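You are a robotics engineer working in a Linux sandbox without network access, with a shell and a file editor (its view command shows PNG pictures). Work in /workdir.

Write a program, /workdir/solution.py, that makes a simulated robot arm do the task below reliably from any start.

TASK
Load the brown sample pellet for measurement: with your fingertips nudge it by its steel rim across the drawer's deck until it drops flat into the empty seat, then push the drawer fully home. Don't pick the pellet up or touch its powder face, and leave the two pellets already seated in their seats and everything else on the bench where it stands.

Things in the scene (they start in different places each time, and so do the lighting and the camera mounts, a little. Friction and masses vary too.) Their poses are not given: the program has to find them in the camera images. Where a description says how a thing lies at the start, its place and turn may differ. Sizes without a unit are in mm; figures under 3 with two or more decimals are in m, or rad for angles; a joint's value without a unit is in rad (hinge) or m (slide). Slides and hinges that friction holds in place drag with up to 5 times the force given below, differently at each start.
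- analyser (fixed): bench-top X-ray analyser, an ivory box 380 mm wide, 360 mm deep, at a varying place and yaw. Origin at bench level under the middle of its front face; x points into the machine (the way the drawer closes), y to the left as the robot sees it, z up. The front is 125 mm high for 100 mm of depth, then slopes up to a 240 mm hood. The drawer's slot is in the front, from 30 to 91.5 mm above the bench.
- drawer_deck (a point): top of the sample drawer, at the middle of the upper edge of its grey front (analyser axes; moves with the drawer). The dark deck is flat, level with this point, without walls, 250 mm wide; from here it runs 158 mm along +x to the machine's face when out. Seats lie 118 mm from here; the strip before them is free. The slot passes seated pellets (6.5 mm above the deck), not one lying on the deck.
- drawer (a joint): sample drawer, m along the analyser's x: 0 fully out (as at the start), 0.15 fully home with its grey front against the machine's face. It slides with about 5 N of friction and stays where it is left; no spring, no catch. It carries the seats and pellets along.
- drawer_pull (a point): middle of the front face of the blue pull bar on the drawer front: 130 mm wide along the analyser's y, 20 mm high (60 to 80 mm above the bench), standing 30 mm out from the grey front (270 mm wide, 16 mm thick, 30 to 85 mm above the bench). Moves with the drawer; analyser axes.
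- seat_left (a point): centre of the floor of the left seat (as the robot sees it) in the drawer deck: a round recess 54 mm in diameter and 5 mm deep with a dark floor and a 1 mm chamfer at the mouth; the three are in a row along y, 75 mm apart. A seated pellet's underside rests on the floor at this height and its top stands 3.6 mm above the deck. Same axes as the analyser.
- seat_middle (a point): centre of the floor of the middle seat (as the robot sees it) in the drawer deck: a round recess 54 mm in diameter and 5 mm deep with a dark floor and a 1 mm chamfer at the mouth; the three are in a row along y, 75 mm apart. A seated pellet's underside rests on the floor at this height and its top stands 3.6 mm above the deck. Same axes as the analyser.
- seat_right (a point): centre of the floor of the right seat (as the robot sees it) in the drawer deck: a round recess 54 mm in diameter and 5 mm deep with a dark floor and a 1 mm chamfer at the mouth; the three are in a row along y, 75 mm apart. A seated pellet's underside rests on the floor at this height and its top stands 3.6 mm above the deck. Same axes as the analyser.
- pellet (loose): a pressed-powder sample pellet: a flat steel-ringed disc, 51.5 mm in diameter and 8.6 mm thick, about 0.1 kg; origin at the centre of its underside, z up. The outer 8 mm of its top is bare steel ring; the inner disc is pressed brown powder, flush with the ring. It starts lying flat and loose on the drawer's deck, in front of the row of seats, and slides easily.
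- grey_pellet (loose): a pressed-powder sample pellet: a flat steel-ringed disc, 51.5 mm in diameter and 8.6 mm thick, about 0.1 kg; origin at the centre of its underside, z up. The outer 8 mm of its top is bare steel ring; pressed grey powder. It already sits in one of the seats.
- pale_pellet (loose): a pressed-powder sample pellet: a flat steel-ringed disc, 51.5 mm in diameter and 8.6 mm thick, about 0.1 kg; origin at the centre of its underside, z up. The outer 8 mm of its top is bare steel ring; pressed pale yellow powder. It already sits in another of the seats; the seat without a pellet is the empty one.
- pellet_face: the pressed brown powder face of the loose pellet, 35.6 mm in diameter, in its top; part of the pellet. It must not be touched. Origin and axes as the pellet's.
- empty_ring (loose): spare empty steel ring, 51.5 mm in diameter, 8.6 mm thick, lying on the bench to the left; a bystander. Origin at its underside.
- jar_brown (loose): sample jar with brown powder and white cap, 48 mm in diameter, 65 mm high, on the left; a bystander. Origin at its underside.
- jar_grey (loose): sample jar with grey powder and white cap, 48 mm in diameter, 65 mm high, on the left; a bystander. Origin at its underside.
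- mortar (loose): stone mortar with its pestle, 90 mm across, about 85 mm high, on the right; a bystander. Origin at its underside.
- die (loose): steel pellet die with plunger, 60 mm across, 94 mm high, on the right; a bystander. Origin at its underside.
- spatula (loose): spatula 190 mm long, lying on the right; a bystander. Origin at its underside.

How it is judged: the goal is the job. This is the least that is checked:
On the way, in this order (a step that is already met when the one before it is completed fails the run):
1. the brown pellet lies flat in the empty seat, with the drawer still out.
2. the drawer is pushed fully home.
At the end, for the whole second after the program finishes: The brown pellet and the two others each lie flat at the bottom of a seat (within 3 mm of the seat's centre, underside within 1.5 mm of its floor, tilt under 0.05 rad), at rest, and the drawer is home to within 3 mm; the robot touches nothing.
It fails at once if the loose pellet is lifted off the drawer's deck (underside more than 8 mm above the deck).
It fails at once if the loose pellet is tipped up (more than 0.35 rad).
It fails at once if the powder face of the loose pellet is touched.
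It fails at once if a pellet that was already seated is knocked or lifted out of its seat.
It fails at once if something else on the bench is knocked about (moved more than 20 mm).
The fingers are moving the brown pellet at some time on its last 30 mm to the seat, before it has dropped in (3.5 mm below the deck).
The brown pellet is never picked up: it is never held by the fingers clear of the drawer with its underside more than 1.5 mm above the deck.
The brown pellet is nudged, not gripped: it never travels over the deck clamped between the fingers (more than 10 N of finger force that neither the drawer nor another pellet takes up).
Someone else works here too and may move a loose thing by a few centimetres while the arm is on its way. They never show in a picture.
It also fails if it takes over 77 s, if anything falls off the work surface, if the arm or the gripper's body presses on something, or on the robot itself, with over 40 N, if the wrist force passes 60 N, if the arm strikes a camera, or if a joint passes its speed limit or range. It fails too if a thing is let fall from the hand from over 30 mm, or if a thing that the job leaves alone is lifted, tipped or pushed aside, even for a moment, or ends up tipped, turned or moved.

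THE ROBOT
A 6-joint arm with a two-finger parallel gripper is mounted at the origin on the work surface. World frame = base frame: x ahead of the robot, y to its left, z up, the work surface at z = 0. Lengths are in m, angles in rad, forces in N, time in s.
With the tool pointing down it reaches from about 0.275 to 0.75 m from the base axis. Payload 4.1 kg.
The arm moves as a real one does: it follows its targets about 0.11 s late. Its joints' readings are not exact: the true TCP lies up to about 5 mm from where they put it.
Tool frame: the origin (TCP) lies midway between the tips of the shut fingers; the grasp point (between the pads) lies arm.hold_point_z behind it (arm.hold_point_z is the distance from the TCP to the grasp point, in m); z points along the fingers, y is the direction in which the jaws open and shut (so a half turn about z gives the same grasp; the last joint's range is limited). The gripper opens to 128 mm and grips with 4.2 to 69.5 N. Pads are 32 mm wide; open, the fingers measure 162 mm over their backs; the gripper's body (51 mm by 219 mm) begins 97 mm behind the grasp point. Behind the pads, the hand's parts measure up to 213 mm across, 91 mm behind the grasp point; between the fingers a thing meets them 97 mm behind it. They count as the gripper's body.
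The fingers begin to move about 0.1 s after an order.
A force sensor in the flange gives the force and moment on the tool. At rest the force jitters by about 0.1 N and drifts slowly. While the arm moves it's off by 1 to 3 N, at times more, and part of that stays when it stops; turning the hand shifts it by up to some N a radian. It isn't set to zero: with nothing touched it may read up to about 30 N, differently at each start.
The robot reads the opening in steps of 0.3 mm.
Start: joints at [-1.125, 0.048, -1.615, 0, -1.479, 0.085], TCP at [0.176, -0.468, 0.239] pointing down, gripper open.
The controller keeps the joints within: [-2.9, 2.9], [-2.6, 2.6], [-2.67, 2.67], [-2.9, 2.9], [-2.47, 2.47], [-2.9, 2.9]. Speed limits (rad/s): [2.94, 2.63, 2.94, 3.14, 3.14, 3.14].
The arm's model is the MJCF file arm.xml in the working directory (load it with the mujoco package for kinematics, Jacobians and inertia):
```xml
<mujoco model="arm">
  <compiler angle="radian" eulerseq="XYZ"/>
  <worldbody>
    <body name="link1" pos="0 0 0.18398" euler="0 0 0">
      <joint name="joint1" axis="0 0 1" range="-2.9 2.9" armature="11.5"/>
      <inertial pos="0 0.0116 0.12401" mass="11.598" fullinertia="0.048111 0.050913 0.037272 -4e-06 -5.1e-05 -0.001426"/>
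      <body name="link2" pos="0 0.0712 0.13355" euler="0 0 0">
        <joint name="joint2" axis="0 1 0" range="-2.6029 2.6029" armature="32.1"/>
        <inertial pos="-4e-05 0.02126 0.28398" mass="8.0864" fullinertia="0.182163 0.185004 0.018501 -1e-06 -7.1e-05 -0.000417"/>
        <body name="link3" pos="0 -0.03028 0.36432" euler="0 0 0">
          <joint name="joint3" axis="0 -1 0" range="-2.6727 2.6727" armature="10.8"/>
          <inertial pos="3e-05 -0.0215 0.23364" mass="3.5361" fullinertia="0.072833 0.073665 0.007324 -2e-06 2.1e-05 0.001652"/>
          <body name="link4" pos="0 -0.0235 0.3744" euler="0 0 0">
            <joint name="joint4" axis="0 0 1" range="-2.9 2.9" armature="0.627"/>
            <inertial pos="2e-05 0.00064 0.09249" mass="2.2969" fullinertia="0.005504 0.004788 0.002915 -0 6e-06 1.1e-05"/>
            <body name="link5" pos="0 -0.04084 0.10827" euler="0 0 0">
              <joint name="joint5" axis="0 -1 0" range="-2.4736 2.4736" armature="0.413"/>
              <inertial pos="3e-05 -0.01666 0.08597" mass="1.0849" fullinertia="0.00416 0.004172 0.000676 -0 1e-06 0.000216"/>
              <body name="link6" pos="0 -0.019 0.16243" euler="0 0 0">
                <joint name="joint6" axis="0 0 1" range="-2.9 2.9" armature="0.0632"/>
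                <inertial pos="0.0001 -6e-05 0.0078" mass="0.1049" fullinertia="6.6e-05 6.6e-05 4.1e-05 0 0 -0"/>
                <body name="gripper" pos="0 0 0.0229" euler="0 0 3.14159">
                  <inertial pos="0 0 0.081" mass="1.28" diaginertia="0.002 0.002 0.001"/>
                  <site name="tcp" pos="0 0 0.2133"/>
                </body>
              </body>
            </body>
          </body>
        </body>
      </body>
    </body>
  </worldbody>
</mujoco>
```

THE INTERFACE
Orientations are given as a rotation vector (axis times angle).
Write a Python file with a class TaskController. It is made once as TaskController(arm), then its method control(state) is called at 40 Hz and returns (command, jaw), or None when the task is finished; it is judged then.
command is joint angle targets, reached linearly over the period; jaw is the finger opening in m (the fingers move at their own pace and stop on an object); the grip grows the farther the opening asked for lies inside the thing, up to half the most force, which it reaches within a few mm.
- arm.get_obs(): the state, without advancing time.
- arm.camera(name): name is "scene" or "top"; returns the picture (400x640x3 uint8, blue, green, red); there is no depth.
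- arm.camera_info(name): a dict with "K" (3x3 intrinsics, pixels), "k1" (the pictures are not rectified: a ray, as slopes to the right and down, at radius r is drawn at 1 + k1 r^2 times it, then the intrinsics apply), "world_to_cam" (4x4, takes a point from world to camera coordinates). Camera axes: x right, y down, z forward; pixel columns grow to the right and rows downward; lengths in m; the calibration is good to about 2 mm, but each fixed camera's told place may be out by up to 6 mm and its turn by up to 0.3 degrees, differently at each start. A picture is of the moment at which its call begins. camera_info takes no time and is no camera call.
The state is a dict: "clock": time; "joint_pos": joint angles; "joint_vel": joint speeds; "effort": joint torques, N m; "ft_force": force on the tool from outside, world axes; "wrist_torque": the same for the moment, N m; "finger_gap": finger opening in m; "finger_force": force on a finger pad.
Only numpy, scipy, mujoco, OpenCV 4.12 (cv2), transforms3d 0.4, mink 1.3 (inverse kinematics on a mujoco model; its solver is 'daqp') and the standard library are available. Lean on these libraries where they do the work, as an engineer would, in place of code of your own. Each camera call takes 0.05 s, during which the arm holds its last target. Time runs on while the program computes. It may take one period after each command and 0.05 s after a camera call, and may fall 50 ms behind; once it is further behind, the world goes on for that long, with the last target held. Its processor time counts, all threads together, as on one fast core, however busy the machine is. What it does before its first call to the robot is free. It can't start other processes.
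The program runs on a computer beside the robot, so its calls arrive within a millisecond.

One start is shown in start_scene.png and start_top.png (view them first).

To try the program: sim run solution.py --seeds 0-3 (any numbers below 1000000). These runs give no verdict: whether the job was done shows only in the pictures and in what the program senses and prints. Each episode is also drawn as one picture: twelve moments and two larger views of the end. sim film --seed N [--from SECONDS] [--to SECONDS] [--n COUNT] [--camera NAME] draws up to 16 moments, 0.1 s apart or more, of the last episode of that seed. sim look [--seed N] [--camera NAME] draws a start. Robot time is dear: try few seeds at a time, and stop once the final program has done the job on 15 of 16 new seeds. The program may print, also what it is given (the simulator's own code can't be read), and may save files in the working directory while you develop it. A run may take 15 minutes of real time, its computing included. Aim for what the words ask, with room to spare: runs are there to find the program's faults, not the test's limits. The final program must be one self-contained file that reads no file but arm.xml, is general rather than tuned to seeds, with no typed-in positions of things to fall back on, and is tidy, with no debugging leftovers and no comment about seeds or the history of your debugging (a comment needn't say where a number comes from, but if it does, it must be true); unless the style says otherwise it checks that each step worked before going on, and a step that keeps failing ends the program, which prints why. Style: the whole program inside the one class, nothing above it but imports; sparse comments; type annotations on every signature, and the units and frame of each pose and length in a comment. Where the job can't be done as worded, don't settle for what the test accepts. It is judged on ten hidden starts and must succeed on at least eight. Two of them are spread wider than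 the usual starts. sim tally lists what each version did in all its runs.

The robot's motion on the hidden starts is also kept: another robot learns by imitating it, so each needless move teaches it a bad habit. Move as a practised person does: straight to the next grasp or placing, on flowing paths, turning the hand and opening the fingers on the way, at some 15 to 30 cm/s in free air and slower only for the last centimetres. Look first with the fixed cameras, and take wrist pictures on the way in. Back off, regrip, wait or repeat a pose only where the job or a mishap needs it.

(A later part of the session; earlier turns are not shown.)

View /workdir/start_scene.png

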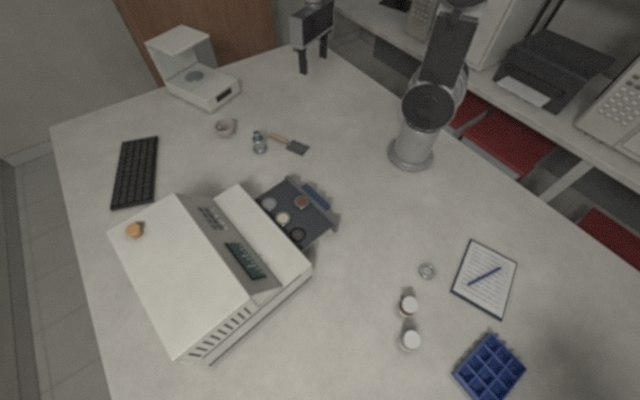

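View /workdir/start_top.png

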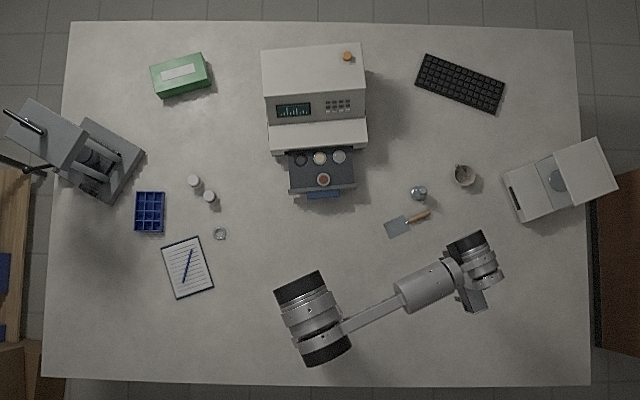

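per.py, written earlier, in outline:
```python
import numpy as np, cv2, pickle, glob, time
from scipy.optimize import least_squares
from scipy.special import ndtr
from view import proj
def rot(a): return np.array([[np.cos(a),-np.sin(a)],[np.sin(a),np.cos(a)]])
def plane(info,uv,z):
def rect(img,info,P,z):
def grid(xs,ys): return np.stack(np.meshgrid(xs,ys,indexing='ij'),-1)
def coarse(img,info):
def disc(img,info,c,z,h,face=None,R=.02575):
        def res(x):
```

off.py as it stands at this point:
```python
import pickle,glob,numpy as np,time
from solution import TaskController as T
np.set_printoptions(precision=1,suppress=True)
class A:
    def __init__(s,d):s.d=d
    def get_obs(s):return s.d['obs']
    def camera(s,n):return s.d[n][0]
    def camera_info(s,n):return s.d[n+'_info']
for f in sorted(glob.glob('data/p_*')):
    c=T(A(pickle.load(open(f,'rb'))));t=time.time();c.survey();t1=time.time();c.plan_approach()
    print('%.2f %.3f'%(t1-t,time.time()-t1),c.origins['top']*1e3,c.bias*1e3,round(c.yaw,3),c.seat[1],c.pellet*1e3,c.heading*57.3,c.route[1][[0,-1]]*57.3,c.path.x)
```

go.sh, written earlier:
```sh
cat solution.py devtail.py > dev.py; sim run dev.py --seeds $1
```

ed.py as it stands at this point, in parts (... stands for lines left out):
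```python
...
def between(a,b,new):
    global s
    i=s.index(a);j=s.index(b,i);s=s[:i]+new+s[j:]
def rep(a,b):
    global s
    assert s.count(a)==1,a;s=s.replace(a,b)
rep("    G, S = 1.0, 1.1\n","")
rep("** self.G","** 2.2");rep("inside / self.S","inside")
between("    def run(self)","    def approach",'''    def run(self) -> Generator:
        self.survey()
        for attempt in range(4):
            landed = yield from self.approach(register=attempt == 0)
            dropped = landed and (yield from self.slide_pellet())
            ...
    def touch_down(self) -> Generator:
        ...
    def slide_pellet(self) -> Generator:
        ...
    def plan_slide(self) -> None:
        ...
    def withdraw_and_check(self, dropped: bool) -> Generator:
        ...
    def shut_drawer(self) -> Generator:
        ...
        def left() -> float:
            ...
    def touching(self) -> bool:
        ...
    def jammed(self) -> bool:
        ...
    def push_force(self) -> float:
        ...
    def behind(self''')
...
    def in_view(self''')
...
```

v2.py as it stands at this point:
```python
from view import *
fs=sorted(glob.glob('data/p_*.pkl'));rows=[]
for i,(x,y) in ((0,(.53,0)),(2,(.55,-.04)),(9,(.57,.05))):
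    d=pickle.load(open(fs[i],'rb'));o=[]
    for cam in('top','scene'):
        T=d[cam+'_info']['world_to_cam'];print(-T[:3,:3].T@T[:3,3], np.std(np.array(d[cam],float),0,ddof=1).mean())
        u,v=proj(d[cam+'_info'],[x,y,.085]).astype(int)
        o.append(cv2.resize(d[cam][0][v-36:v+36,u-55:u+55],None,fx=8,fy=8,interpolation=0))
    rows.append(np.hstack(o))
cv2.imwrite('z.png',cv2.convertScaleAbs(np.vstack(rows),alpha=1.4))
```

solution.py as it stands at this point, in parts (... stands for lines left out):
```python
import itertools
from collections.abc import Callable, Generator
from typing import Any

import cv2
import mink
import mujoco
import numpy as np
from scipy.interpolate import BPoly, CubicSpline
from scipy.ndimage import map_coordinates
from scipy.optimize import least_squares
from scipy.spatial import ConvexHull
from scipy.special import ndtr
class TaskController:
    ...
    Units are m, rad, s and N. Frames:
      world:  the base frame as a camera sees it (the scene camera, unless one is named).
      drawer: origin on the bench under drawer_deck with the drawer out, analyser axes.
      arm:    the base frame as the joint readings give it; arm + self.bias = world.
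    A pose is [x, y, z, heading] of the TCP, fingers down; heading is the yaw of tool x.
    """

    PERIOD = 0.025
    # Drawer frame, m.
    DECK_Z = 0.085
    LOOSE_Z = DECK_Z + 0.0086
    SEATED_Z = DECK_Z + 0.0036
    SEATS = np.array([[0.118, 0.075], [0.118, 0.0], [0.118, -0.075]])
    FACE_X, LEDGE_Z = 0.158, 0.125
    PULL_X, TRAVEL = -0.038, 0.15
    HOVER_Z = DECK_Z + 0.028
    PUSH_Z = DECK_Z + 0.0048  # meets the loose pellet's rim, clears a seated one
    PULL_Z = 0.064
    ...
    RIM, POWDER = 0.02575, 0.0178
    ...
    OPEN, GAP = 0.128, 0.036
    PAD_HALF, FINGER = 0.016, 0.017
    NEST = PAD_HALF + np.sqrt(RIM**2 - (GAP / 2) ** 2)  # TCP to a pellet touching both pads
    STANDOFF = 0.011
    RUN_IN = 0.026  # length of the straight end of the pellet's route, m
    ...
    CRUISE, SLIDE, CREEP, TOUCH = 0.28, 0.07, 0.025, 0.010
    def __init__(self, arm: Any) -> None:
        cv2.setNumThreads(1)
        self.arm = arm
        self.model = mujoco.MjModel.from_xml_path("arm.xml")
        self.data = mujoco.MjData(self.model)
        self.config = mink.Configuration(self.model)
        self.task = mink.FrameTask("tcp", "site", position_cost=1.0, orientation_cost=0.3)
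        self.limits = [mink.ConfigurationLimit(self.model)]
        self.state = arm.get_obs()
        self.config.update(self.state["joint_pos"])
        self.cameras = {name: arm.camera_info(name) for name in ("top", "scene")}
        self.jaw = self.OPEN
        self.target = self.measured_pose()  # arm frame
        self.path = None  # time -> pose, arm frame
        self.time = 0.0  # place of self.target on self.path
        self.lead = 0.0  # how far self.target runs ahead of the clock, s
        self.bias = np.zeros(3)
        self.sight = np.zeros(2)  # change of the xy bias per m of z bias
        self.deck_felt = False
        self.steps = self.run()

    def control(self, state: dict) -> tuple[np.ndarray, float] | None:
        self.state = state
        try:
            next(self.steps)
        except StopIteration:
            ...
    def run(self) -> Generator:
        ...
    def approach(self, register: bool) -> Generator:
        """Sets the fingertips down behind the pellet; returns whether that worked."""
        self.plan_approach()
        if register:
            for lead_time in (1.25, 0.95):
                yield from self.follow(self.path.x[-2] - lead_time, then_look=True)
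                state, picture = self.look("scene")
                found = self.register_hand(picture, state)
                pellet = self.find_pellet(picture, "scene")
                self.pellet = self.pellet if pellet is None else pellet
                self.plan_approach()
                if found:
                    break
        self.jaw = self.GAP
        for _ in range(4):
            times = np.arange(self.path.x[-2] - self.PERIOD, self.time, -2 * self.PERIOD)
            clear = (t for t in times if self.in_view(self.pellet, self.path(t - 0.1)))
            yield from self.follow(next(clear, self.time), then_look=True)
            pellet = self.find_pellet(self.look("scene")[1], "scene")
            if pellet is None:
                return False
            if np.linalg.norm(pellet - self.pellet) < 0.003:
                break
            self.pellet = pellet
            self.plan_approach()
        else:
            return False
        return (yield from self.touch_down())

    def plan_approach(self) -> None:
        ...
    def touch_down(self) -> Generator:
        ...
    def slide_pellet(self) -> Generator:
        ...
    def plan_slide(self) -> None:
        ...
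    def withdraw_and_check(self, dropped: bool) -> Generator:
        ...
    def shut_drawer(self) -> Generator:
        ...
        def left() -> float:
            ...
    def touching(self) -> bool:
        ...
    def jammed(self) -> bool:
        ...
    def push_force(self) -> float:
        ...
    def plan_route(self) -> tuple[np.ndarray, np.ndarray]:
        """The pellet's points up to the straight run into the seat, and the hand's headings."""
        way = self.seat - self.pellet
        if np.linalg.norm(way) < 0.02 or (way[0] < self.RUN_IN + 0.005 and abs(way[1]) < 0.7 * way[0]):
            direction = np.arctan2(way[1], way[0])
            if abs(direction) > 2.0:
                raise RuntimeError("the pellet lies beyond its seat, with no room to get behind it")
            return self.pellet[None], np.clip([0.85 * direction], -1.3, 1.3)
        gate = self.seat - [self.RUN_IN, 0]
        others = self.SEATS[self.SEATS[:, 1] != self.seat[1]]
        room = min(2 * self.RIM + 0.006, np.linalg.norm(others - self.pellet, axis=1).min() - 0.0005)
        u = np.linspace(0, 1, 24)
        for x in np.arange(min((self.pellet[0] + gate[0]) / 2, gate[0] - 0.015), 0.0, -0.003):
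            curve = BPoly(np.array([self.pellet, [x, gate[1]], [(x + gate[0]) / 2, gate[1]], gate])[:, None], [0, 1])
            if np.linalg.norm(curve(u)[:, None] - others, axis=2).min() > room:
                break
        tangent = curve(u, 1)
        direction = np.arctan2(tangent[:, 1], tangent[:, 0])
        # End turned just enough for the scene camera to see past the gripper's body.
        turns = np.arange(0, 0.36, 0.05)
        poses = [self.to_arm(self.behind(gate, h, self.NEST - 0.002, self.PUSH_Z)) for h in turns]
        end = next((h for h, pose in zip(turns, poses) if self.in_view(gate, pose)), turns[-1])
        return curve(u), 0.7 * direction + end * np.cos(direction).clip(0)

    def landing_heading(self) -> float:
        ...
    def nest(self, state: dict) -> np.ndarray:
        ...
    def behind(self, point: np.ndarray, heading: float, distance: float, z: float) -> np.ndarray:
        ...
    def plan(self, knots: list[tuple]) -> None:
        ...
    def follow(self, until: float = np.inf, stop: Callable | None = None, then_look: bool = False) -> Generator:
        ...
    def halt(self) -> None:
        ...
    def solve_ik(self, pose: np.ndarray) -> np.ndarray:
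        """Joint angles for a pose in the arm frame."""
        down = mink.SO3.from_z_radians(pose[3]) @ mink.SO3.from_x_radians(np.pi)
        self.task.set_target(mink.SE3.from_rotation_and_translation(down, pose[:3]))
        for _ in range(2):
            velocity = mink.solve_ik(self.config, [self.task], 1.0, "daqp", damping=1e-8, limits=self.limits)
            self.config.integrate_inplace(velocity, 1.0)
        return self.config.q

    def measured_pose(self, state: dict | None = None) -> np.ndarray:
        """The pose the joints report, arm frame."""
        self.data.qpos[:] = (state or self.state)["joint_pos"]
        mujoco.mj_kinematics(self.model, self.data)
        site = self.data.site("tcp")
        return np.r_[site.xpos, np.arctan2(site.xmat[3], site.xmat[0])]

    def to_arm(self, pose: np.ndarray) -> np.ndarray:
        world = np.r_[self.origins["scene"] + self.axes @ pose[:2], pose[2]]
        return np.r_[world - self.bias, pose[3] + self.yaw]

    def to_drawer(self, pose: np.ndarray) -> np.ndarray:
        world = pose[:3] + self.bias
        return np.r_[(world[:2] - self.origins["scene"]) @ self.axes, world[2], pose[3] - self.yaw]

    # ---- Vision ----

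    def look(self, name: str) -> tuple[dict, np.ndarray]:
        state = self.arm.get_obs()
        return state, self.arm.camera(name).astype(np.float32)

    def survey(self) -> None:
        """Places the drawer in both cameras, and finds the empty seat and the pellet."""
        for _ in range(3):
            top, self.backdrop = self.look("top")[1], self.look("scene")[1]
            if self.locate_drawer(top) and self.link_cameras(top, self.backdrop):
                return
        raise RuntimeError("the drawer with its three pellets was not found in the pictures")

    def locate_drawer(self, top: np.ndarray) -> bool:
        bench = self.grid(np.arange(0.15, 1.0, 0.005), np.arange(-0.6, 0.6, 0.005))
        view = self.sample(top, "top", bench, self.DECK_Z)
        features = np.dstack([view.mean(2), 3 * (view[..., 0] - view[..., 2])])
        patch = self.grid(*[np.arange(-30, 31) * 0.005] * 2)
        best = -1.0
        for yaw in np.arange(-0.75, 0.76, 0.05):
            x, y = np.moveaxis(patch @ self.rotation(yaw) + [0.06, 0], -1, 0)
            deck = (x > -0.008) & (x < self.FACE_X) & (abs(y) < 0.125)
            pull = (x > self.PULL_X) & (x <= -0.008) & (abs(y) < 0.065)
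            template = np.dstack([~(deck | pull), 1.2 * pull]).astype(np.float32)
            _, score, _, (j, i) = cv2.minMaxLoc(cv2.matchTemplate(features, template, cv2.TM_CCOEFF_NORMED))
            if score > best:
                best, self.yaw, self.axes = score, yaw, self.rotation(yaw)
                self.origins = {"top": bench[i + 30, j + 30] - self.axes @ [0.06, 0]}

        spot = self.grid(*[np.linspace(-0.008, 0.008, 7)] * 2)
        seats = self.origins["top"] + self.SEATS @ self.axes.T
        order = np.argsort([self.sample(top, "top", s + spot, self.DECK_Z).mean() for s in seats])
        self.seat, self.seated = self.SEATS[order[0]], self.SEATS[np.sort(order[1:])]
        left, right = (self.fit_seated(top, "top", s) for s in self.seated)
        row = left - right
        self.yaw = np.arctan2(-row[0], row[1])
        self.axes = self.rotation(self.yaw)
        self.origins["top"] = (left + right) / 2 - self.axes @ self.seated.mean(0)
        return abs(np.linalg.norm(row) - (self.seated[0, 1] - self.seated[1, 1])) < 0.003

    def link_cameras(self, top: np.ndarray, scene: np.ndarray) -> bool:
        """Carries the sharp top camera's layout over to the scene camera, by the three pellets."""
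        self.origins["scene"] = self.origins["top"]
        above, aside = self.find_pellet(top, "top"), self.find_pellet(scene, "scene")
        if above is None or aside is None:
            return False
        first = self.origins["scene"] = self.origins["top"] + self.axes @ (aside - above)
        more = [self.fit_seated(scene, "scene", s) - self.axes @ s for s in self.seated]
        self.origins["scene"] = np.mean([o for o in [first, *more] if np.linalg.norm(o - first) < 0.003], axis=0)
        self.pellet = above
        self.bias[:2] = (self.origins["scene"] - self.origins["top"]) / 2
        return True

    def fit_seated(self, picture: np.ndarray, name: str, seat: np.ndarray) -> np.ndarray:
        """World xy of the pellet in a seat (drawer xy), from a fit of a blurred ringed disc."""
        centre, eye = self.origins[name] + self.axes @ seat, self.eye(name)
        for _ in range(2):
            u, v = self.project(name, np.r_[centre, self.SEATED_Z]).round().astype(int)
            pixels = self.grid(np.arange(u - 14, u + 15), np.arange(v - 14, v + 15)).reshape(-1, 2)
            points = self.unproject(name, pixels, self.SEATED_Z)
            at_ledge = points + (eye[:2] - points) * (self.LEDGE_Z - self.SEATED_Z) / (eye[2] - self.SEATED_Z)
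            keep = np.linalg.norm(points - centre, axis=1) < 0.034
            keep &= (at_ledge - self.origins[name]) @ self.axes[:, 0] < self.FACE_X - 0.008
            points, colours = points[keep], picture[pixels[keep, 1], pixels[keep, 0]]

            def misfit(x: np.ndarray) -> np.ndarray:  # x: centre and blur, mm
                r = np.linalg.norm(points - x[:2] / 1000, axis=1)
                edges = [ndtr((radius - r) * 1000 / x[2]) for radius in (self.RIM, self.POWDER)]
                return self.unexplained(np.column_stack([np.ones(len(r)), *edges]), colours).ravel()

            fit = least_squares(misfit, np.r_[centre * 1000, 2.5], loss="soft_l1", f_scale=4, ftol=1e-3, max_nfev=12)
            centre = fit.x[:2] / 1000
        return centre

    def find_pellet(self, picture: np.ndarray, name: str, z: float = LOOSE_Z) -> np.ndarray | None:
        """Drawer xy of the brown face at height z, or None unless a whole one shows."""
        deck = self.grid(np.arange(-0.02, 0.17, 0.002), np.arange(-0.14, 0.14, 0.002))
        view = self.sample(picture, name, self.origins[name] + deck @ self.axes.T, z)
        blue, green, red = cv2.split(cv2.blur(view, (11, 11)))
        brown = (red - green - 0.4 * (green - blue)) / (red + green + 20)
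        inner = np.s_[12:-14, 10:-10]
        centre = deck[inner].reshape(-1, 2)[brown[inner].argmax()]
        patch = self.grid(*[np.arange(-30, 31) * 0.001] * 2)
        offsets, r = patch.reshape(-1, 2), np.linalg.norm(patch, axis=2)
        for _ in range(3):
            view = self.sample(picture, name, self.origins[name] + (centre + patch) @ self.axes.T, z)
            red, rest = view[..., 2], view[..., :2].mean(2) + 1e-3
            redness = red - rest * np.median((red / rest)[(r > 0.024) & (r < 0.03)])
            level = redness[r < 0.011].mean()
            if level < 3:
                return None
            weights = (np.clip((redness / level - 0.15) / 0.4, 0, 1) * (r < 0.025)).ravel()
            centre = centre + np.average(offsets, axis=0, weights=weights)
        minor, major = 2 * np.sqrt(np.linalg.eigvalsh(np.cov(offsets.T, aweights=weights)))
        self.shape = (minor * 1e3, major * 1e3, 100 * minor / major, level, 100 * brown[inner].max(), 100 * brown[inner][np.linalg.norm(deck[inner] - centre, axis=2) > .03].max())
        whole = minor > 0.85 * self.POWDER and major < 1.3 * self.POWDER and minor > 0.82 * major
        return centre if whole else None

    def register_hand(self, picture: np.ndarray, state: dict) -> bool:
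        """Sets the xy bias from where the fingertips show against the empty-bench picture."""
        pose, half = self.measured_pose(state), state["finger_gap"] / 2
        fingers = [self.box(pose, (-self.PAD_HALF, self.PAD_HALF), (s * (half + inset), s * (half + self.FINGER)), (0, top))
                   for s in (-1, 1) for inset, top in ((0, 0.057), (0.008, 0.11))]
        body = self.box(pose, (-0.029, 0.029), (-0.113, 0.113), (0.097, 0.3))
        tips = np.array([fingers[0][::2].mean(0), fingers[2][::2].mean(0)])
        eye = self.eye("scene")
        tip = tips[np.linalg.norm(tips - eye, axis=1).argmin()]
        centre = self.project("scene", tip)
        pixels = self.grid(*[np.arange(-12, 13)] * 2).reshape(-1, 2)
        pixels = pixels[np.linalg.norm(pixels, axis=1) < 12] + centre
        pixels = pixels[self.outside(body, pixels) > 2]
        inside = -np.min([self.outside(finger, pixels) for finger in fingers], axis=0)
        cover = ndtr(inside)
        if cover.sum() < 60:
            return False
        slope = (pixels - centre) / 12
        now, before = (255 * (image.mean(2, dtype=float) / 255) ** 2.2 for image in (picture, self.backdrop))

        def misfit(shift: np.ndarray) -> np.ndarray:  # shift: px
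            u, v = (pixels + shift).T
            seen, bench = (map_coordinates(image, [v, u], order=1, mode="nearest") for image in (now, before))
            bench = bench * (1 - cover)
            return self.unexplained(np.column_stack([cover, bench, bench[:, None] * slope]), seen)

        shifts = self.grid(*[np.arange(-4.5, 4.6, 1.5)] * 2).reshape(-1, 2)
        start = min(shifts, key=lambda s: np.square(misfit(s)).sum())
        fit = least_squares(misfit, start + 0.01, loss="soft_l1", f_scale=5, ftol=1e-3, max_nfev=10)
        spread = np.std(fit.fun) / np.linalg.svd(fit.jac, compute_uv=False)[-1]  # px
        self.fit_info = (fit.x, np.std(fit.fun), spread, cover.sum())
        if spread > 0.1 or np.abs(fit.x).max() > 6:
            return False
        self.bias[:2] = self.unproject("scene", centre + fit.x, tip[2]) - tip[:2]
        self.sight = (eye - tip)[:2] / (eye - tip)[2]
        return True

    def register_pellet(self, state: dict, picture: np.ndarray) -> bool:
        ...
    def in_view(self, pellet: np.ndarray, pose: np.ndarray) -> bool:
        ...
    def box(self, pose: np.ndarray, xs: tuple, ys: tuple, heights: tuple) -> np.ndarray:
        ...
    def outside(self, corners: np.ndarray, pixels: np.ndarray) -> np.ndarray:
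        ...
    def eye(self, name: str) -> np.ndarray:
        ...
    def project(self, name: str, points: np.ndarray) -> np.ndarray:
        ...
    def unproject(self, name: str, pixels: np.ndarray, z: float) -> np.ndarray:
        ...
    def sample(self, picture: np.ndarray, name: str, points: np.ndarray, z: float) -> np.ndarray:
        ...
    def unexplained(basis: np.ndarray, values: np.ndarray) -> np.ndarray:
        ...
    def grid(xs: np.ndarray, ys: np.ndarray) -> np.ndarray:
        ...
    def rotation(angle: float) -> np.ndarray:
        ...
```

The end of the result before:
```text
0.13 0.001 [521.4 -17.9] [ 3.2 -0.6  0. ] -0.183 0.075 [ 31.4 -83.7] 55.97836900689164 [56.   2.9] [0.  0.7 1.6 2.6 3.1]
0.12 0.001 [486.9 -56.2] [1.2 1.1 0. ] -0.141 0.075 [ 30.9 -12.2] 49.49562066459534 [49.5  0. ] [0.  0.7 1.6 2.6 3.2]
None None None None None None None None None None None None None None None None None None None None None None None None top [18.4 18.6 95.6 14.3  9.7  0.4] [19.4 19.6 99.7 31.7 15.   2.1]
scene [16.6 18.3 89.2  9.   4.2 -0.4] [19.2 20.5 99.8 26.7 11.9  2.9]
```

```bash
cd /workdir; cat > ed3.py <<'E'
exec(open('ed.py').read().split('rep("    G, S')[0])
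between("        self.shape =","        whole =","")
rep("""        inner = np.s_[12:-14, 10:-10]
        centre = deck[inner].reshape(-1, 2)[brown[inner].argmax()]
""","""        free = np.linalg.norm(deck[:, :, None] - self.seated, axis=3).min(2) > 0.035
        free &= (deck[..., 0] > 0) & (deck[..., 0] < 0.14) & (abs(deck[..., 1]) < 0.125)
        centre = deck[free][brown[free].argmax()]
""")
rep("        self.fit_info = (fit.x, np.std(fit.fun), spread, cover.sum())\n","")
open('solution.py','w').write(s)
E
python ed3.py; cat > off5.py <<'E'
from per import *
def sc(img,info,bw):
    G=grid(np.arange(.15,1.0,.005),np.arange(-.6,.6,.005));o=rect(img,info,G,Z)
    f=np.dstack([o.mean(2),bw*(o[...,0]-o[...,2])]).astype(np.float32)
    L=grid(*[np.arange(-30,31)*.005]*2);M=[]
    for a in np.arange(-.75,.76,.05):
        p=L@rot(a);x=p[...,0]+.06;y=abs(p[...,1])
        t=np.zeros(x.shape+(2,),np.float32);t[...,0]=1
        t[(x>-.008)&(x<.158)&(y<.125)]=(0,0);t[(x>-.038)&(x<=-.008)&(y<.065)]=(0,.4*bw)
        M.append(cv2.matchTemplate(f,t,cv2.TM_CCOEFF_NORMED))
    m=np.max(M,0);i,j=np.unravel_index(m.argmax(),m.shape);b=m[i,j];m[max(i-20,0):i+20,max(j-20,0):j+20]=0
    return '%.2f/%.2f(%d,%d,%d)'%(b,m.max(),i,j,np.argmax(np.array(M)[:,i,j]))
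for f in sorted(glob.glob('data/p_*.pkl')):
    d=pickle.load(open(f,'rb'));print([sc(d['top'][0].astype('f'),d['top_info'],b) for b in(3,5,8)])
E
OMP_NUM_THREADS=1 python off5.py
cat > fault.py <<'E'

Dev=TaskController
class TaskController(Dev):
    def survey(s):
        super().survey();s.mode=MODE;s.n=0
        if s.mode=='moved': s.pellet=s.pellet+[.005,.035*(1 if s.pellet[1]<0 else -1)];s.fake=s.pellet.copy()
    def find_pellet(s,p,n,*a):
        r=super().find_pellet(p,n,*a)
        if getattr(s,'mode','')=='moved' and s.n<1: s.n+=1;return s.fake
        return r
    def register_pellet(s,st,p):
        r=super().register_pellet(st,p)
        if s.mode=='miss' and s.n<1:
            s.n+=1;s.err=s.axes@[0,.006*(1 if s.seat[1]>=0 else -1)];s.bias[:2]+=s.err
        return r
    def withdraw_and_check(s,d):
        if hasattr(s,'err'): s.bias[:2]-=s.err;del s.err
        return (yield from super().withdraw_and_check(d))
E
for m in moved miss; do (cat solution.py devtail.py; echo "MODE='$m'"; cat fault.py) > f_$m.py; sim run f_$m.py --seeds 2-3| grep -v -e printed; done
```

```text
['0.78/0.40(45,87,19)', '0.73/0.45(45,87,18)', '0.69/0.61(45,87,18)']
['0.76/0.38(44,63,11)', '0.71/0.34(44,63,11)', '0.66/0.43(44,63,11)']
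['0.61/0.46(49,81,16)', '0.61/0.37(49,81,16)', '0.61/0.38(49,81,16)']
['0.71/0.46(55,83,12)', '0.68/0.37(54,83,12)', '0.65/0.30(54,83,12)']
['0.79/0.45(44,101,13)', '0.75/0.37(44,101,13)', '0.70/0.43(44,101,13)']
['0.78/0.43(60,115,11)', '0.73/0.36(59,115,12)', '0.68/0.29(59,115,12)']
['0.80/0.35(53,85,14)', '0.74/0.30(53,85,14)', '0.66/0.25(53,85,14)']
['0.73/0.42(63,83,17)', '0.69/0.36(63,83,17)', '0.65/0.38(63,83,17)']
['0.52/0.50(59,128,12)', '0.54/0.45(59,129,13)', '0.57/0.37(58,128,12)']
['0.78/0.44(53,100,17)', '0.74/0.36(53,100,17)', '0.69/0.41(53,100,18)']
['0.76/0.43(57,84,11)', '0.72/0.39(56,84,11)', '0.68/0.43(56,84,11)']
['0.77/0.36(50,77,12)', '0.72/0.32(49,77,12)', '0.67/0.34(49,77,12)']
seed 2: ran (15.28 s, 0.08 s of it while the program computed)
  peaks (forces smoothed over 0.04 s; joint_speed as a share of its limit): {'wrist_N': 21.93, 'joint_speed': 0.36}
    0.00 origin [512.7 -23.5] yaw -0.17 seat 0.075 pellet [ 40.2 -29.6] bias [-5.4  3.5  0. ]
    1.73 reg True [] [-0.3 10.   0. ]
    1.73  pellet scene [ 41.5 -29.7] hand [ -99.2 -228.   182.3    1.5]
    2.81  pellet scene [ 41.4 -29.9] hand [ 14.7 -30.1 120.2  49.7]
    3.31  pellet scene [ 41.8 -29.8] hand [ 14.4 -62.6 116.2  52.9]
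    4.78 touch True [-1.   9.  -1.1]
    7.68  pellet scene [87.  76.8] hand [54.9 74.3 89.8  2. ]
    9.06 slid True corr [-2.2  1.4] ff 0.0
    10.46  pellet top [117.1  75.5] hand [-65.7   1.5 110.1  -0. ]
    13.88 home -1.135067144933771
    Pellet seated and drawer home.
seed 3: ran (16.13 s, 0.08 s of it while the program computed)
  peaks (forces smoothed over 0.04 s; joint_speed as a share of its limit): {'wrist_N': 23.55, 'joint_speed': 0.63}
    0.00 origin [482.3 -47.3] yaw 0.03 seat -0.075 pellet [ 52.1 -38.6] bias [0.3 4.1 0. ]
    1.86 reg True [] [0.8 1.7 0. ]
    1.86  pellet scene [ 51.8 -38.7] hand [-113.6 -151.9  178.1  -60.6]
    2.61  pellet scene [ 53.3 -38.3] hand [  5.5   3.7 136.5 -54.3]
    2.61  pellet scene None hand [  5.5   3.7 136.5 -54.3]
    4.06  pellet top [ 53.1 -39.2] hand [-65.8   1.4 109.3  -1.5]
    4.06  pellet top [ 52.3 -39. ] hand [-65.8   1.4 109.3  -1.5]
    5.28  pellet scene [ 51.7 -38.7] hand [  9.   -7.  121.6 -36.5]
    6.71 touch True [ 0.2  0.8 -1.1]
    8.51  pellet scene [ 88.1 -70.7] hand [ 54.3 -74.4  89.9  -2.1]
    9.86 slid True corr [-0.6  5. ] ff 0.0
    11.26  pellet top [117.3 -75.5] hand [-65.6  -1.3 109.9   0.1]
    14.73 home -1.3850832249032692
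    Pellet seated and drawer home.
seed 2 drawn, picture: /workdir/pics/film_38_2.png
seed 3 drawn, picture: /workdir/pics/film_38_3.png
2 run
seed 2: ran (19.03 s, 0.08 s of it while the program computed)
  peaks (forces smoothed over 0.04 s; joint_speed as a share of its limit): {'wrist_N': 21.73, 'joint_speed': 0.45}
    0.00 origin [512.7 -23.5] yaw -0.17 seat 0.075 pellet [ 40.2 -29.6] bias [-5.4  3.5  0. ]
    1.63 reg True [] [0.3 9.9 0. ]
    1.63  pellet scene [ 41.5 -29.7] hand [-105.4 -256.9  184.6    1.1]
    2.68  pellet scene [ 41.7 -29.8] hand [ 12.9 -66.7 120.6  53.1]
    4.16 touch True [-0.5  8.8 -1.1]
    7.06  pellet scene [86.  77.5] hand [54.7 74.1 89.8  2.3]
    8.31 slid False corr [-3.   8.1] ff 2.3
    9.68  pellet top [116.   72.5] hand [-65.5   1.5 110.1  -0. ]
    11.26  pellet scene [116.   71.8] hand [ 82.4  39.9 116.3  42.6]
    12.11 touch True [-3.2 11.4 -1.1]
    12.81 slid True corr [0. 0.] ff 0.0
    14.21  pellet top [118.   74.4] hand [-65.3  -0.6 110.1   1.1]
    17.63 home -1.4008516447613175
    Pellet seated and drawer home.
seed 3: ran (13.94 s, 0.07 s of it while the program computed)
  peaks (forces smoothed over 0.04 s; joint_speed as a share of its limit): {'wrist_N': 23.33, 'joint_speed': 0.34}
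    0.00 origin [482.3 -47.3] yaw 0.03 seat -0.075 pellet [ 52.1 -38.6] bias [0.3 4.1 0. ]
    1.69 reg True [] [1.5 3.1 0. ]
    1.69  pellet scene [ 51.7 -38.7] hand [-131.7 -189.2  182.6  -55.4]
    2.49  pellet scene [ 51.8 -38.9] hand [ -2.2 -30.5 135.3 -44.2]
    4.27 touch True [ 0.9  2.2 -1.1]
    6.07  pellet scene [ 87.3 -72.3] hand [ 54.2 -74.4  89.9  -2.1]
    7.67 slid False corr [-1.3 -2.6] ff 0.01
    9.07  pellet top [118.5 -74.4] hand [-65.5  -1.2 110.    0.1]
    12.54 home -1.4051584193077673
    Pellet seated and drawer home.
seed 2 drawn, picture: /workdir/pics/film_40_2.png
seed 3 drawn, picture: /workdir/pics/film_40_3.png
2 run
```

```bash
cd /workdir; cat > ed4.py <<'E'
exec(open('ed.py').read().split('rep("    G, S')[0])
between("        for _ in range(4):\n            times","            pellet = self.find_pellet(self.look",'''        for _ in range(4):  # the pellet may have been moved: look as late as the hand allows
            times = np.arange(self.path.x[-2] - self.PERIOD, self.time, -2 * self.PERIOD)
            last_view = next((t for t in times if self.in_view(self.pellet, self.path(t - self.LAG))), None)
            if last_view is None:
                break
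            yield from self.follow(last_view, then_look=True)
''')
rep("    PERIOD = 0.025\n","    PERIOD, LAG = 0.025, 0.11  # s\n")
rep("self.path(t - self.LAG)","self.path(max(t - self.LAG, self.time))")
between("        way = self.seat - self.pellet\n","        gate = self.seat",'''        way = self.seat - self.pellet
        if np.linalg.norm(way) < 0.005:
            way[0] = max(way[0], 0.002)
        if np.linalg.norm(way) < 0.02 or (way[0] < self.RUN_IN + 0.005 and abs(way[1]) < 0.7 * way[0]):
            direction = np.arctan2(way[1], way[0])
            if abs(direction) > 2.0:
                raise RuntimeError("the pellet lies beyond its seat, with no room to get behind it")
            return np.array([self.seat - way]), np.clip([0.85 * direction], -1.3, 1.3)
''')
between("        for _ in range(3):\n            top, self.backdrop","        spot = self.grid",'''        for _ in range(2):
            top, self.backdrop = self.look("top")[1], self.look("scene")[1]
            for origin, yaw in self.drawer_guesses(top):
                if self.locate_seats(top, origin, yaw) and self.link_cameras(top, self.backdrop):
                    return
        raise RuntimeError("the drawer with its three pellets was not found in the pictures")

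    def drawer_guesses(self, top: np.ndarray) -> Generator:
        """Yields (origin as world xy, yaw) of the best matches to a dark deck with a blue bar."""
        bench = self.grid(np.arange(0.15, 1.0, 0.005), np.arange(-0.6, 0.6, 0.005))
        view = self.sample(top, "top", bench, self.DECK_Z)
        features = np.dstack([view.mean(2), 5 * (view[..., 0] - view[..., 2])])
        patch = self.grid(*[np.arange(-30, 31) * 0.005] * 2)
        middle = np.array([0.06, 0])  # of the template, drawer frame
        yaws, scores = np.arange(-0.75, 0.76, 0.05), []
        for yaw in yaws:
            x, y = np.moveaxis(patch @ self.rotation(yaw) + middle, -1, 0)
            deck = (x > -0.008) & (x < self.FACE_X) & (abs(y) < 0.125)
            pull = (x > self.PULL_X) & (x <= -0.008) & (abs(y) < 0.065)
            template = np.dstack([~(deck | pull), 2 * pull]).astype(np.float32)
            scores.append(cv2.matchTemplate(features, template, cv2.TM_CCOEFF_NORMED))
        scores = np.array(scores)
        for _ in range(5):
            k, i, j = np.unravel_index(scores.argmax(), scores.shape)
            yield bench[i + 30, j + 30] - self.rotation(yaws[k]) @ middle, yaws[k]
            scores[:, max(i - 4, 0): i + 5, max(j - 4, 0): j + 5] = -1

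    def locate_seats(self, top: np.ndarray, origin: np.ndarray, yaw: float) -> bool:
        """Refines a guess by the two seated pellets; returns whether they lie as they should."""
        self.origins["top"], self.axes = origin, self.rotation(yaw)
''')
rep("        self.deck_felt = False\n","""        self.deck_felt = False
        self.origins = {}  # camera name -> the drawer frame's origin, world xy in that camera
        self.yaw, self.axes = 0.0, np.eye(2)  # of the drawer frame in the world
        self.backdrop = None  # scene picture from before the arm moved
        self.seat = self.seated = self.pellet = None  # empty seat, filled seats, loose pellet; drawer xy
        self.route = None  # pellet points and hand headings, drawer frame
        self.heading = 0.0  # at touch-down, drawer frame
""")
rep("self.bias = np.zeros(3)\n","self.bias = np.zeros(3)  # world minus arm frame\n")
rep("""        return abs(np.linalg.norm(row) - (self.seated[0, 1] - self.seated[1, 1])) < 0.003""","""        spacing = self.seated[0, 1] - self.seated[1, 1]
        return abs(np.linalg.norm(row) - spacing) < 0.003 and abs(self.yaw - yaw) < 0.15""")
rep("""            points = self.unproject(name, pixels, self.SEATED_Z)
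""","""            pixels = pixels.clip(0, np.array(picture.shape[1::-1]) - 1)
            points = self.unproject(name, pixels, self.SEATED_Z)
""")
rep("""            points, colours =""","""            if keep.sum() < 30:
                break
            points, colours =""")
rep("""            fit = least_squares(misfit, np.r_[centre * 1000, 2.5], loss="soft_l1", f_scale=4, ftol=1e-3, max_nfev=12)
""","""            start = np.r_[centre * 1000, 2.5]
            bounds = (start - [10, 10, 1.5], start + [10, 10, 4])
            fit = least_squares(misfit, start, bounds=bounds, loss="soft_l1", f_scale=4, ftol=1e-3, max_nfev=12)
""")
rep("import itertools\nfrom collections.abc import Callable, Generator","import itertools\nfrom collections.abc import Callable, Generator")
rep("""        self.pellet = above
""","""        self.pellet = above
        # Until the hand has been seen, take the truth to lie midway between the cameras.
""")
rep("""        now, before = (255""","""        # Blur mixes light linearly, so the fit undoes the picture's gamma.
        now, before = (255""")
rep("""        if spread > 0.1 or np.abs(fit.x).max() > 6:
            return False
        self.bias[:2] = self.unproject("scene", centre + fit.x, tip[2]) - tip[:2]
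""","""        bias = self.unproject("scene", centre + fit.x, tip[2]) - tip[:2]
        if spread > 0.1 or np.linalg.norm(bias - self.bias[:2]) > 0.018:
            return False
        self.bias[:2] = bias
""")
open('solution.py','w').write(s)
E
python ed4.py; OMP_NUM_THREADS=1 python off.py; awk 'length>115{print FNR": "length}' solution.py; sed -n 1,140p solution.py
```

```bash
cd /workdir; mv data/r_* old; sh go.sh 20-27 | grep -v -e drawn -e printed
```

```text
0.13 0.001 [465.  -24.8] [ 4.  -4.9  0. ] 0.179 0.0 [ 39.3 -27.9] 32.63286644971245 [32.6  0. ] [0.  0.7 1.7 2.7 3.2]
0.12 0.001 [ 462.  -120.8] [-5.4 -2.   0. ] -0.198 -0.075 [38.4  8.2] -50.504344093894105 [-50.5   0. ] [0.  0.7 1.6 2.6 3.2]
0.12 0.001 [482.3 -47.4] [0.3 4.  0. ] 0.033 -0.075 [ 52.1 -38.5] -42.921553891652785 [-42.9   0. ] [0.  0.7 1.8 2.8 3.3]
0.13 0.001 [512.7 -23.4] [-5.4  3.5  0. ] -0.167 0.075 [ 40.2 -29.7] 53.27883495806215 [53.3  0. ] [0.  0.7 1.7 2.7 3.3]
0.12 0.001 [460.4  61.2] [ 0.9 -0.9  0. ] -0.086 0.075 [48.9 -0.4] 51.82780947239486 [51.8  0. ] [0.  0.7 2.  3.  3.5]
0.12 0.001 [535.9 137. ] [1.1 1.1 0. ] -0.174 0.0 [53.  28.6] -38.99468688914905 [-39.   0.] [0.  0.7 2.6 3.6 4.2]
0.13 0.001 [503.3 -24.4] [2.1 2.9 0. ] -0.05 0.075 [49.8 28.2] 45.987210925814 [46.  0.] [0.  0.7 1.9 2.9 3.5]
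0.12 0.001 [554.9 -39. ] [-5.5  1.5  0. ] 0.107 0.075 [46.5 24.6] 45.972708779896124 [46.  0.] [0.  0.7 2.  3.  3.5]
0.11 0.001 [530.4 199.9] [-2.6  1.6  0. ] -0.107 0.0 [46.6 24.4] -32.935881883134755 [-32.9   0. ] [0.  0.7 2.8 3.8 4.3]
0.12 0.001 [504.9  42.4] [1.8 0.9 0. ] 0.108 -0.075 [ 51.2 -78.1] 6.120488680159826 [6.1 0. ] [0.  0.7 1.9 2.9 3.4]
0.13 0.001 [521.4 -17.9] [ 3.2 -0.6  0. ] -0.183 0.075 [ 31.4 -83.7] 55.9791064455134 [56.   2.9] [0.  0.7 1.6 2.6 3.1]
0.12 0.001 [486.9 -56.2] [1.2 1.1 0. ] -0.142 0.075 [ 30.9 -12.2] 49.5012336800512 [49.5  0. ] [0.  0.7 1.6 2.6 3.2]
116: 124
312: 117
515: 124
import itertools
from collections.abc import Callable, Generator
from typing import Any

import cv2
import mink
import mujoco
import numpy as np
from scipy.interpolate import BPoly, CubicSpline
from scipy.ndimage import map_coordinates
from scipy.optimize import least_squares
from scipy.spatial import ConvexHull
from scipy.special import ndtr


class TaskController:
    """Slides the pellet into the empty seat in the V of two fingertips, then shuts the drawer.

    Units are m, rad, s and N. Frames:
      world:  the base frame as a camera sees it (the scene camera, unless one is named).
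      drawer: origin on the bench under drawer_deck with the drawer out, analyser axes.
      arm:    the base frame as the joint readings give it; arm + self.bias = world.
    A pose is [x, y, z, heading] of the TCP, fingers down; heading is the yaw of tool x.
    """

    PERIOD, LAG = 0.025, 0.11  # s
    # Drawer frame, m.
    DECK_Z = 0.085
    LOOSE_Z = DECK_Z + 0.0086
    SEATED_Z = DECK_Z + 0.0036
    SEATS = np.array([[0.118, 0.075], [0.118, 0.0], [0.118, -0.075]])
    FACE_X, LEDGE_Z = 0.158, 0.125
    PULL_X, TRAVEL = -0.038, 0.15
    HOVER_Z = DECK_Z + 0.028
    PUSH_Z = DECK_Z + 0.0048  # meets the loose pellet's rim, clears a seated one
    PULL_Z = 0.064
    # Radii of the pellet and its powder face, m.
    RIM, POWDER = 0.02575, 0.0178
    # Tool frame, m.
    OPEN, GAP = 0.128, 0.036
    PAD_HALF, FINGER = 0.016, 0.017
    NEST = PAD_HALF + np.sqrt(RIM**2 - (GAP / 2) ** 2)  # TCP to a pellet touching both pads
    STANDOFF = 0.011
    RUN_IN = 0.026  # length of the straight end of the pellet's route, m
    # Speeds, m/s.
    CRUISE, SLIDE, CREEP, TOUCH = 0.28, 0.07, 0.025, 0.010

    def __init__(self, arm: Any) -> None:
        cv2.setNumThreads(1)
        self.arm = arm
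        self.model = mujoco.MjModel.from_xml_path("arm.xml")
        self.data = mujoco.MjData(self.model)
        self.config = mink.Configuration(self.model)
        self.task = mink.FrameTask("tcp", "site", position_cost=1.0, orientation_cost=0.3)
        self.limits = [mink.ConfigurationLimit(self.model)]
        self.state = arm.get_obs()
        self.config.update(self.state["joint_pos"])
        self.cameras = {name: arm.camera_info(name) for name in ("top", "scene")}
        self.jaw = self.OPEN
        self.target = self.measured_pose()  # arm frame
        self.path = None  # time -> pose, arm frame
        self.time = 0.0  # place of self.target on self.path
        self.lead = 0.0  # how far self.target runs ahead of the clock, s
        self.bias = np.zeros(3)  # world minus arm frame
        self.sight = np.zeros(2)  # change of the xy bias per m of z bias
        self.deck_felt = False
        self.origins = {}  # camera name -> the drawer frame's origin, world xy in that camera
        self.yaw, self.axes = 0.0, np.eye(2)  # of the drawer frame in the world
        self.backdrop = None  # scene picture from before the arm moved
        self.seat = self.seated = self.pellet = None  # empty seat, filled seats, loose pellet; drawer xy
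        self.route = None  # pellet points and hand headings, drawer frame
        self.heading = 0.0  # at touch-down, drawer frame
        self.steps = self.run()

    def control(self, state: dict) -> tuple[np.ndarray, float] | None:
        self.state = state
        try:
            next(self.steps)
        except StopIteration:
            return None
        except RuntimeError as reason:
            print(f"Stopped: {reason}")
            return None
        return self.solve_ik(self.target), self.jaw

    # ---- The job ----

    def run(self) -> Generator:
        self.survey()
        for attempt in range(4):
            landed = yield from self.approach(register=attempt == 0)
            dropped = landed and (yield from self.slide_pellet())
            if (yield from self.withdraw_and_check(dropped)):
                break
        else:
            raise RuntimeError("the pellet is still not in its seat after four tries")
        yield from self.shut_drawer()
        print("Pellet seated and drawer home.")

    def approach(self, register: bool) -> Generator:
        """Sets the fingertips down behind the pellet; returns whether that worked."""
        self.plan_approach()
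        if register:
            for lead_time in (1.25, 0.95):
                yield from self.follow(self.path.x[-2] - lead_time, then_look=True)
                state, picture = self.look("scene")
                found = self.register_hand(picture, state)
                pellet = self.find_pellet(picture, "scene")
                self.pellet = self.pellet if pellet is None else pellet
                self.plan_approach()
                if found:
                    break
        self.jaw = self.GAP
        for _ in range(4):  # the pellet may have been moved: look as late as the hand allows
            times = np.arange(self.path.x[-2] - self.PERIOD, self.time, -2 * self.PERIOD)
            last_view = next((t for t in times if self.in_view(self.pellet, self.path(max(t - self.LAG, self.time)))), None)
            if last_view is None:
                break
            yield from self.follow(last_view, then_look=True)
            pellet = self.find_pellet(self.look("scene")[1], "scene")
            if pellet is None:
                return False
            if np.linalg.norm(pellet - self.pellet) < 0.003:
                break
            self.pellet = pellet
            self.plan_approach()
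        else:
            return False
        return (yield from self.touch_down())

    def plan_approach(self) -> None:
        """Plans the way to a hover behind the pellet (the last knot but one) and on down."""
        self.route = self.plan_route()
        self.heading = self.landing_heading()
        hover = self.behind(self.pellet, self.heading, self.NEST + self.STANDOFF, self.HOVER_Z)
        way = hover - self.to_drawer(self.target)
        length = np.linalg.norm(way[:3])
        if self.path is None:
            cruise = way * self.CRUISE / length
            span = max(length / self.CRUISE - 0.85, 0.1)
```

```text
seed 20: ran (13.8 s, 0.07 s of it while the program computed)
  peaks (forces smoothed over 0.04 s; joint_speed as a share of its limit): {'wrist_N': 22.29, 'joint_speed': 0.34}
    0.00 origin [ 464.4 -129.7] yaw 0.01 seat 0.075 pellet [35.9 10.3] bias [-0.  2.  0.]
    1.38 reg True [] [-1.9 -1.9  0. ]
    1.38  pellet scene [37.1 10.3] hand [-154.9 -194.1  192.9  -15.4]
    2.50  pellet scene [36.9 10.3] hand [  5.1 -23.2 120.1  46.6]
    3.85 touch True [-2.7 -2.9 -1.1]
    6.17  pellet scene [88.8 77.2] hand [53.9 74.6 89.8  1.9]
    7.53 slid True corr [0.5 1.5] ff 0.0
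    8.93  pellet top [118.   75.5] hand [-65.2   1.3 109.5  -0.1]
    12.40 home -0.3440390074008519
    Pellet seated and drawer home.
seed 21: ran (13.39 s, 0.09 s of it while the program computed)
  peaks (forces smoothed over 0.04 s; joint_speed as a share of its limit): {'wrist_N': 22.7, 'joint_speed': 0.32}
    0.00 origin [560.1  99.9] yaw -0.17 seat 0.0 pellet [67.3 -9.8] bias [-5.2 -5.4  0. ]
    2.17 reg True [] [-3.8  0.2  0. ]
    2.17  pellet scene [67.4 -9.7] hand [ -84.2 -240.   171.8   -1.4]
    3.27  pellet scene [67.3 -9.6] hand [ 27.7 -34.4 119.5  31.6]
    4.57 touch True [-4.4 -0.6 -1.2]
    5.92  pellet scene [87.4  3.7] hand [53.9 -0.6 89.5  1.6]
    7.27 slid True corr [-0.8  3.2] ff 0.0
    8.59  pellet top [117.7  -0.4] hand [-65.4  -0.1 110.7   0.1]
    11.99 home -1.9634822030207602
    Pellet seated and drawer home.
seed 22: ran (13.81 s, 0.08 s of it while the program computed)
  peaks (forces smoothed over 0.04 s; joint_speed as a share of its limit): {'wrist_N': 21.86, 'joint_speed': 0.33}
    0.00 origin [ 514.  -150.2] yaw 0.06 seat 0.075 pellet [34.1 13.8] bias [-2.6  3.7  0. ]
    1.46 reg True [] [-5.8  7.7  0. ]
    1.46  pellet scene [34.1 13.3] hand [-182.2 -157.5  190.7  -14.9]
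    2.56  pellet scene [34.1 13.2] hand [  1.1 -18.8 119.8  45.1]
    3.91 touch True [-6.6  6.5 -1.1]
    6.21  pellet scene [87.  77.7] hand [54.  74.9 89.9  1.6]
    7.56 slid True corr [-1.5  1.9] ff 0.0
    8.96  pellet top [117.6  75.9] hand [-65.5   0.9 109.6  -0.2]
    12.41 home -1.947275124437283
    Pellet seated and drawer home.
seed 23: ran (13.34 s, 0.09 s of it while the program computed)
  peaks (forces smoothed over 0.04 s; joint_speed as a share of its limit): {'wrist_N': 21.84, 'joint_speed': 0.27}
    0.00 origin [495.1  -9.1] yaw -0.16 seat 0.0 pellet [38.5  0.9] bias [-2.2  4.3  0. ]
    1.82 reg True [] [-4.6  6.2  0. ]
    1.82  pellet scene [38.9  0.6] hand [-108.9 -213.1  180.   -26.3]
    2.94  pellet scene [38.9  0.8] hand [ -7.4   0.3 119.4  -1.1]
    4.24 touch True [-5.3  5.3 -1.1]
    5.69  pellet scene [87.3  1. ] hand [54.2 -0.1 89.5 -0. ]
    7.14 slid True corr [-1.3  1.1] ff 0.0
    8.49  pellet top [117.7   0.4] hand [-66.4   0.  109.1   0.1]
    11.94 home -1.2966716268592506
    Pellet seated and drawer home.
seed 24: ran (15.0 s, 0.07 s of it while the program computed)
  peaks (forces smoothed over 0.04 s; joint_speed as a share of its limit): {'wrist_N': 23.28, 'joint_speed': 0.37}
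    0.00 origin [ 468.  -108.5] yaw 0.01 seat 0.075 pellet [ 43.1 -68.3] bias [ 3.1 -3.6  0. ]
    1.25 reg True [] [0.8 5.  0. ]
    1.25  pellet scene [ 43.2 -68.6] hand [-168.5 -241.5  199.7  -17.3]
    2.45  pellet scene [ 43.4 -68.8] hand [  17.2 -106.4  120.7   55.9]
    3.92 touch True [-0.1  3.8 -1.1]
    7.38  pellet scene [86.4 78.6] hand [54.8 73.6 90.1  2.9]
    8.72 slid True corr [-2.8  3.2] ff 0.0
    10.12  pellet top [118.9  74.9] hand [-65.2   1.2 109.6  -0.1]
    13.60 home -2.1307777509105676
    Pellet seated and drawer home.
seed 25: ran (13.24 s, 0.09 s of it while the program computed)
  peaks (forces smoothed over 0.04 s; joint_speed as a share of its limit): {'wrist_N': 23.91, 'joint_speed': 0.28}
    0.00 origin [547.8 -17.6] yaw -0.05 seat 0.0 pellet [52.1 -8. ] bias [ 2.4 -0.9  0. ]
    1.87 reg True [] [-3.9  3.5  0. ]
    1.87  pellet scene [51.6 -7.8] hand [-148.7 -201.   178.3  -18.6]
    2.99  pellet scene [51.2 -7.8] hand [  6.5 -20.2 119.7  14.6]
    4.37 touch True [-4.5  2.6 -1.1]
    5.72  pellet scene [86.7  0.3] hand [54.6 -0.  89.6  0.6]
    7.09 slid True corr [-2.3 -0.1] ff 0.0
    8.42  pellet top [118.2   0.2] hand [-65.3  -0.2 110.8   0. ]
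    11.84 home -2.1115032211490927
    Pellet seated and drawer home.
seed 26: ran (12.98 s, 0.08 s of it while the program computed)
  peaks (forces smoothed over 0.04 s; joint_speed as a share of its limit): {'wrist_N': 23.07, 'joint_speed': 0.26}
    0.00 origin [ 515.6 -134.2] yaw 0.08 seat 0.0 pellet [32.8 -1.4] bias [5.6 3.5 0. ]
    1.51 reg True [] [3.  9.5 0. ]
    1.51  pellet scene [32.8 -2.3] hand [-193.3 -146.9  188.9  -35.8]
    2.61  pellet scene [33.1 -2.7] hand [-13.8  -5.3 119.4   2.8]
    3.91 touch True [ 2.2  8.3 -1.2]
    5.46  pellet scene [86.8  5.1] hand [54.1 -0.1 89.5  0.1]
    6.81 slid True corr [-1.7  5.1] ff 0.0
    8.13  pellet top [118.1   1. ] hand [-65.3   0.2 110.5  -0.1]
    11.58 home -1.941522730757697
    Pellet seated and drawer home.
seed 27: ran (13.49 s, 0.09 s of it while the program computed)
  peaks (forces smoothed over 0.04 s; joint_speed as a share of its limit): {'wrist_N': 25.96, 'joint_speed': 0.35}
    0.00 origin [ 457.2 -127.6] yaw -0.07 seat 0.075 pellet [46.9 30.5] bias [-1.3  6.4  0. ]
    1.47 reg True [] [5.1 8.4 0. ]
    1.47  pellet scene [48.2 29.9] hand [-117.4 -182.4  189.7  -11.6]
    2.54  pellet scene [48.4 29.7] hand [ 15.2  -2.3 119.8  44.6]
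    3.84 touch True [ 4.2  7.3 -1.1]
    5.87  pellet scene [86.7 76.8] hand [54.7 74.7 90.   1.7]
    7.22 slid True corr [-2.4  1.2] ff 0.0
    8.62  pellet top [119.   75.6] hand [-65.2   1.2 109.6  -0.1]
    12.09 home 0.06533947100680848
    Pellet seated and drawer home.
8 run
```

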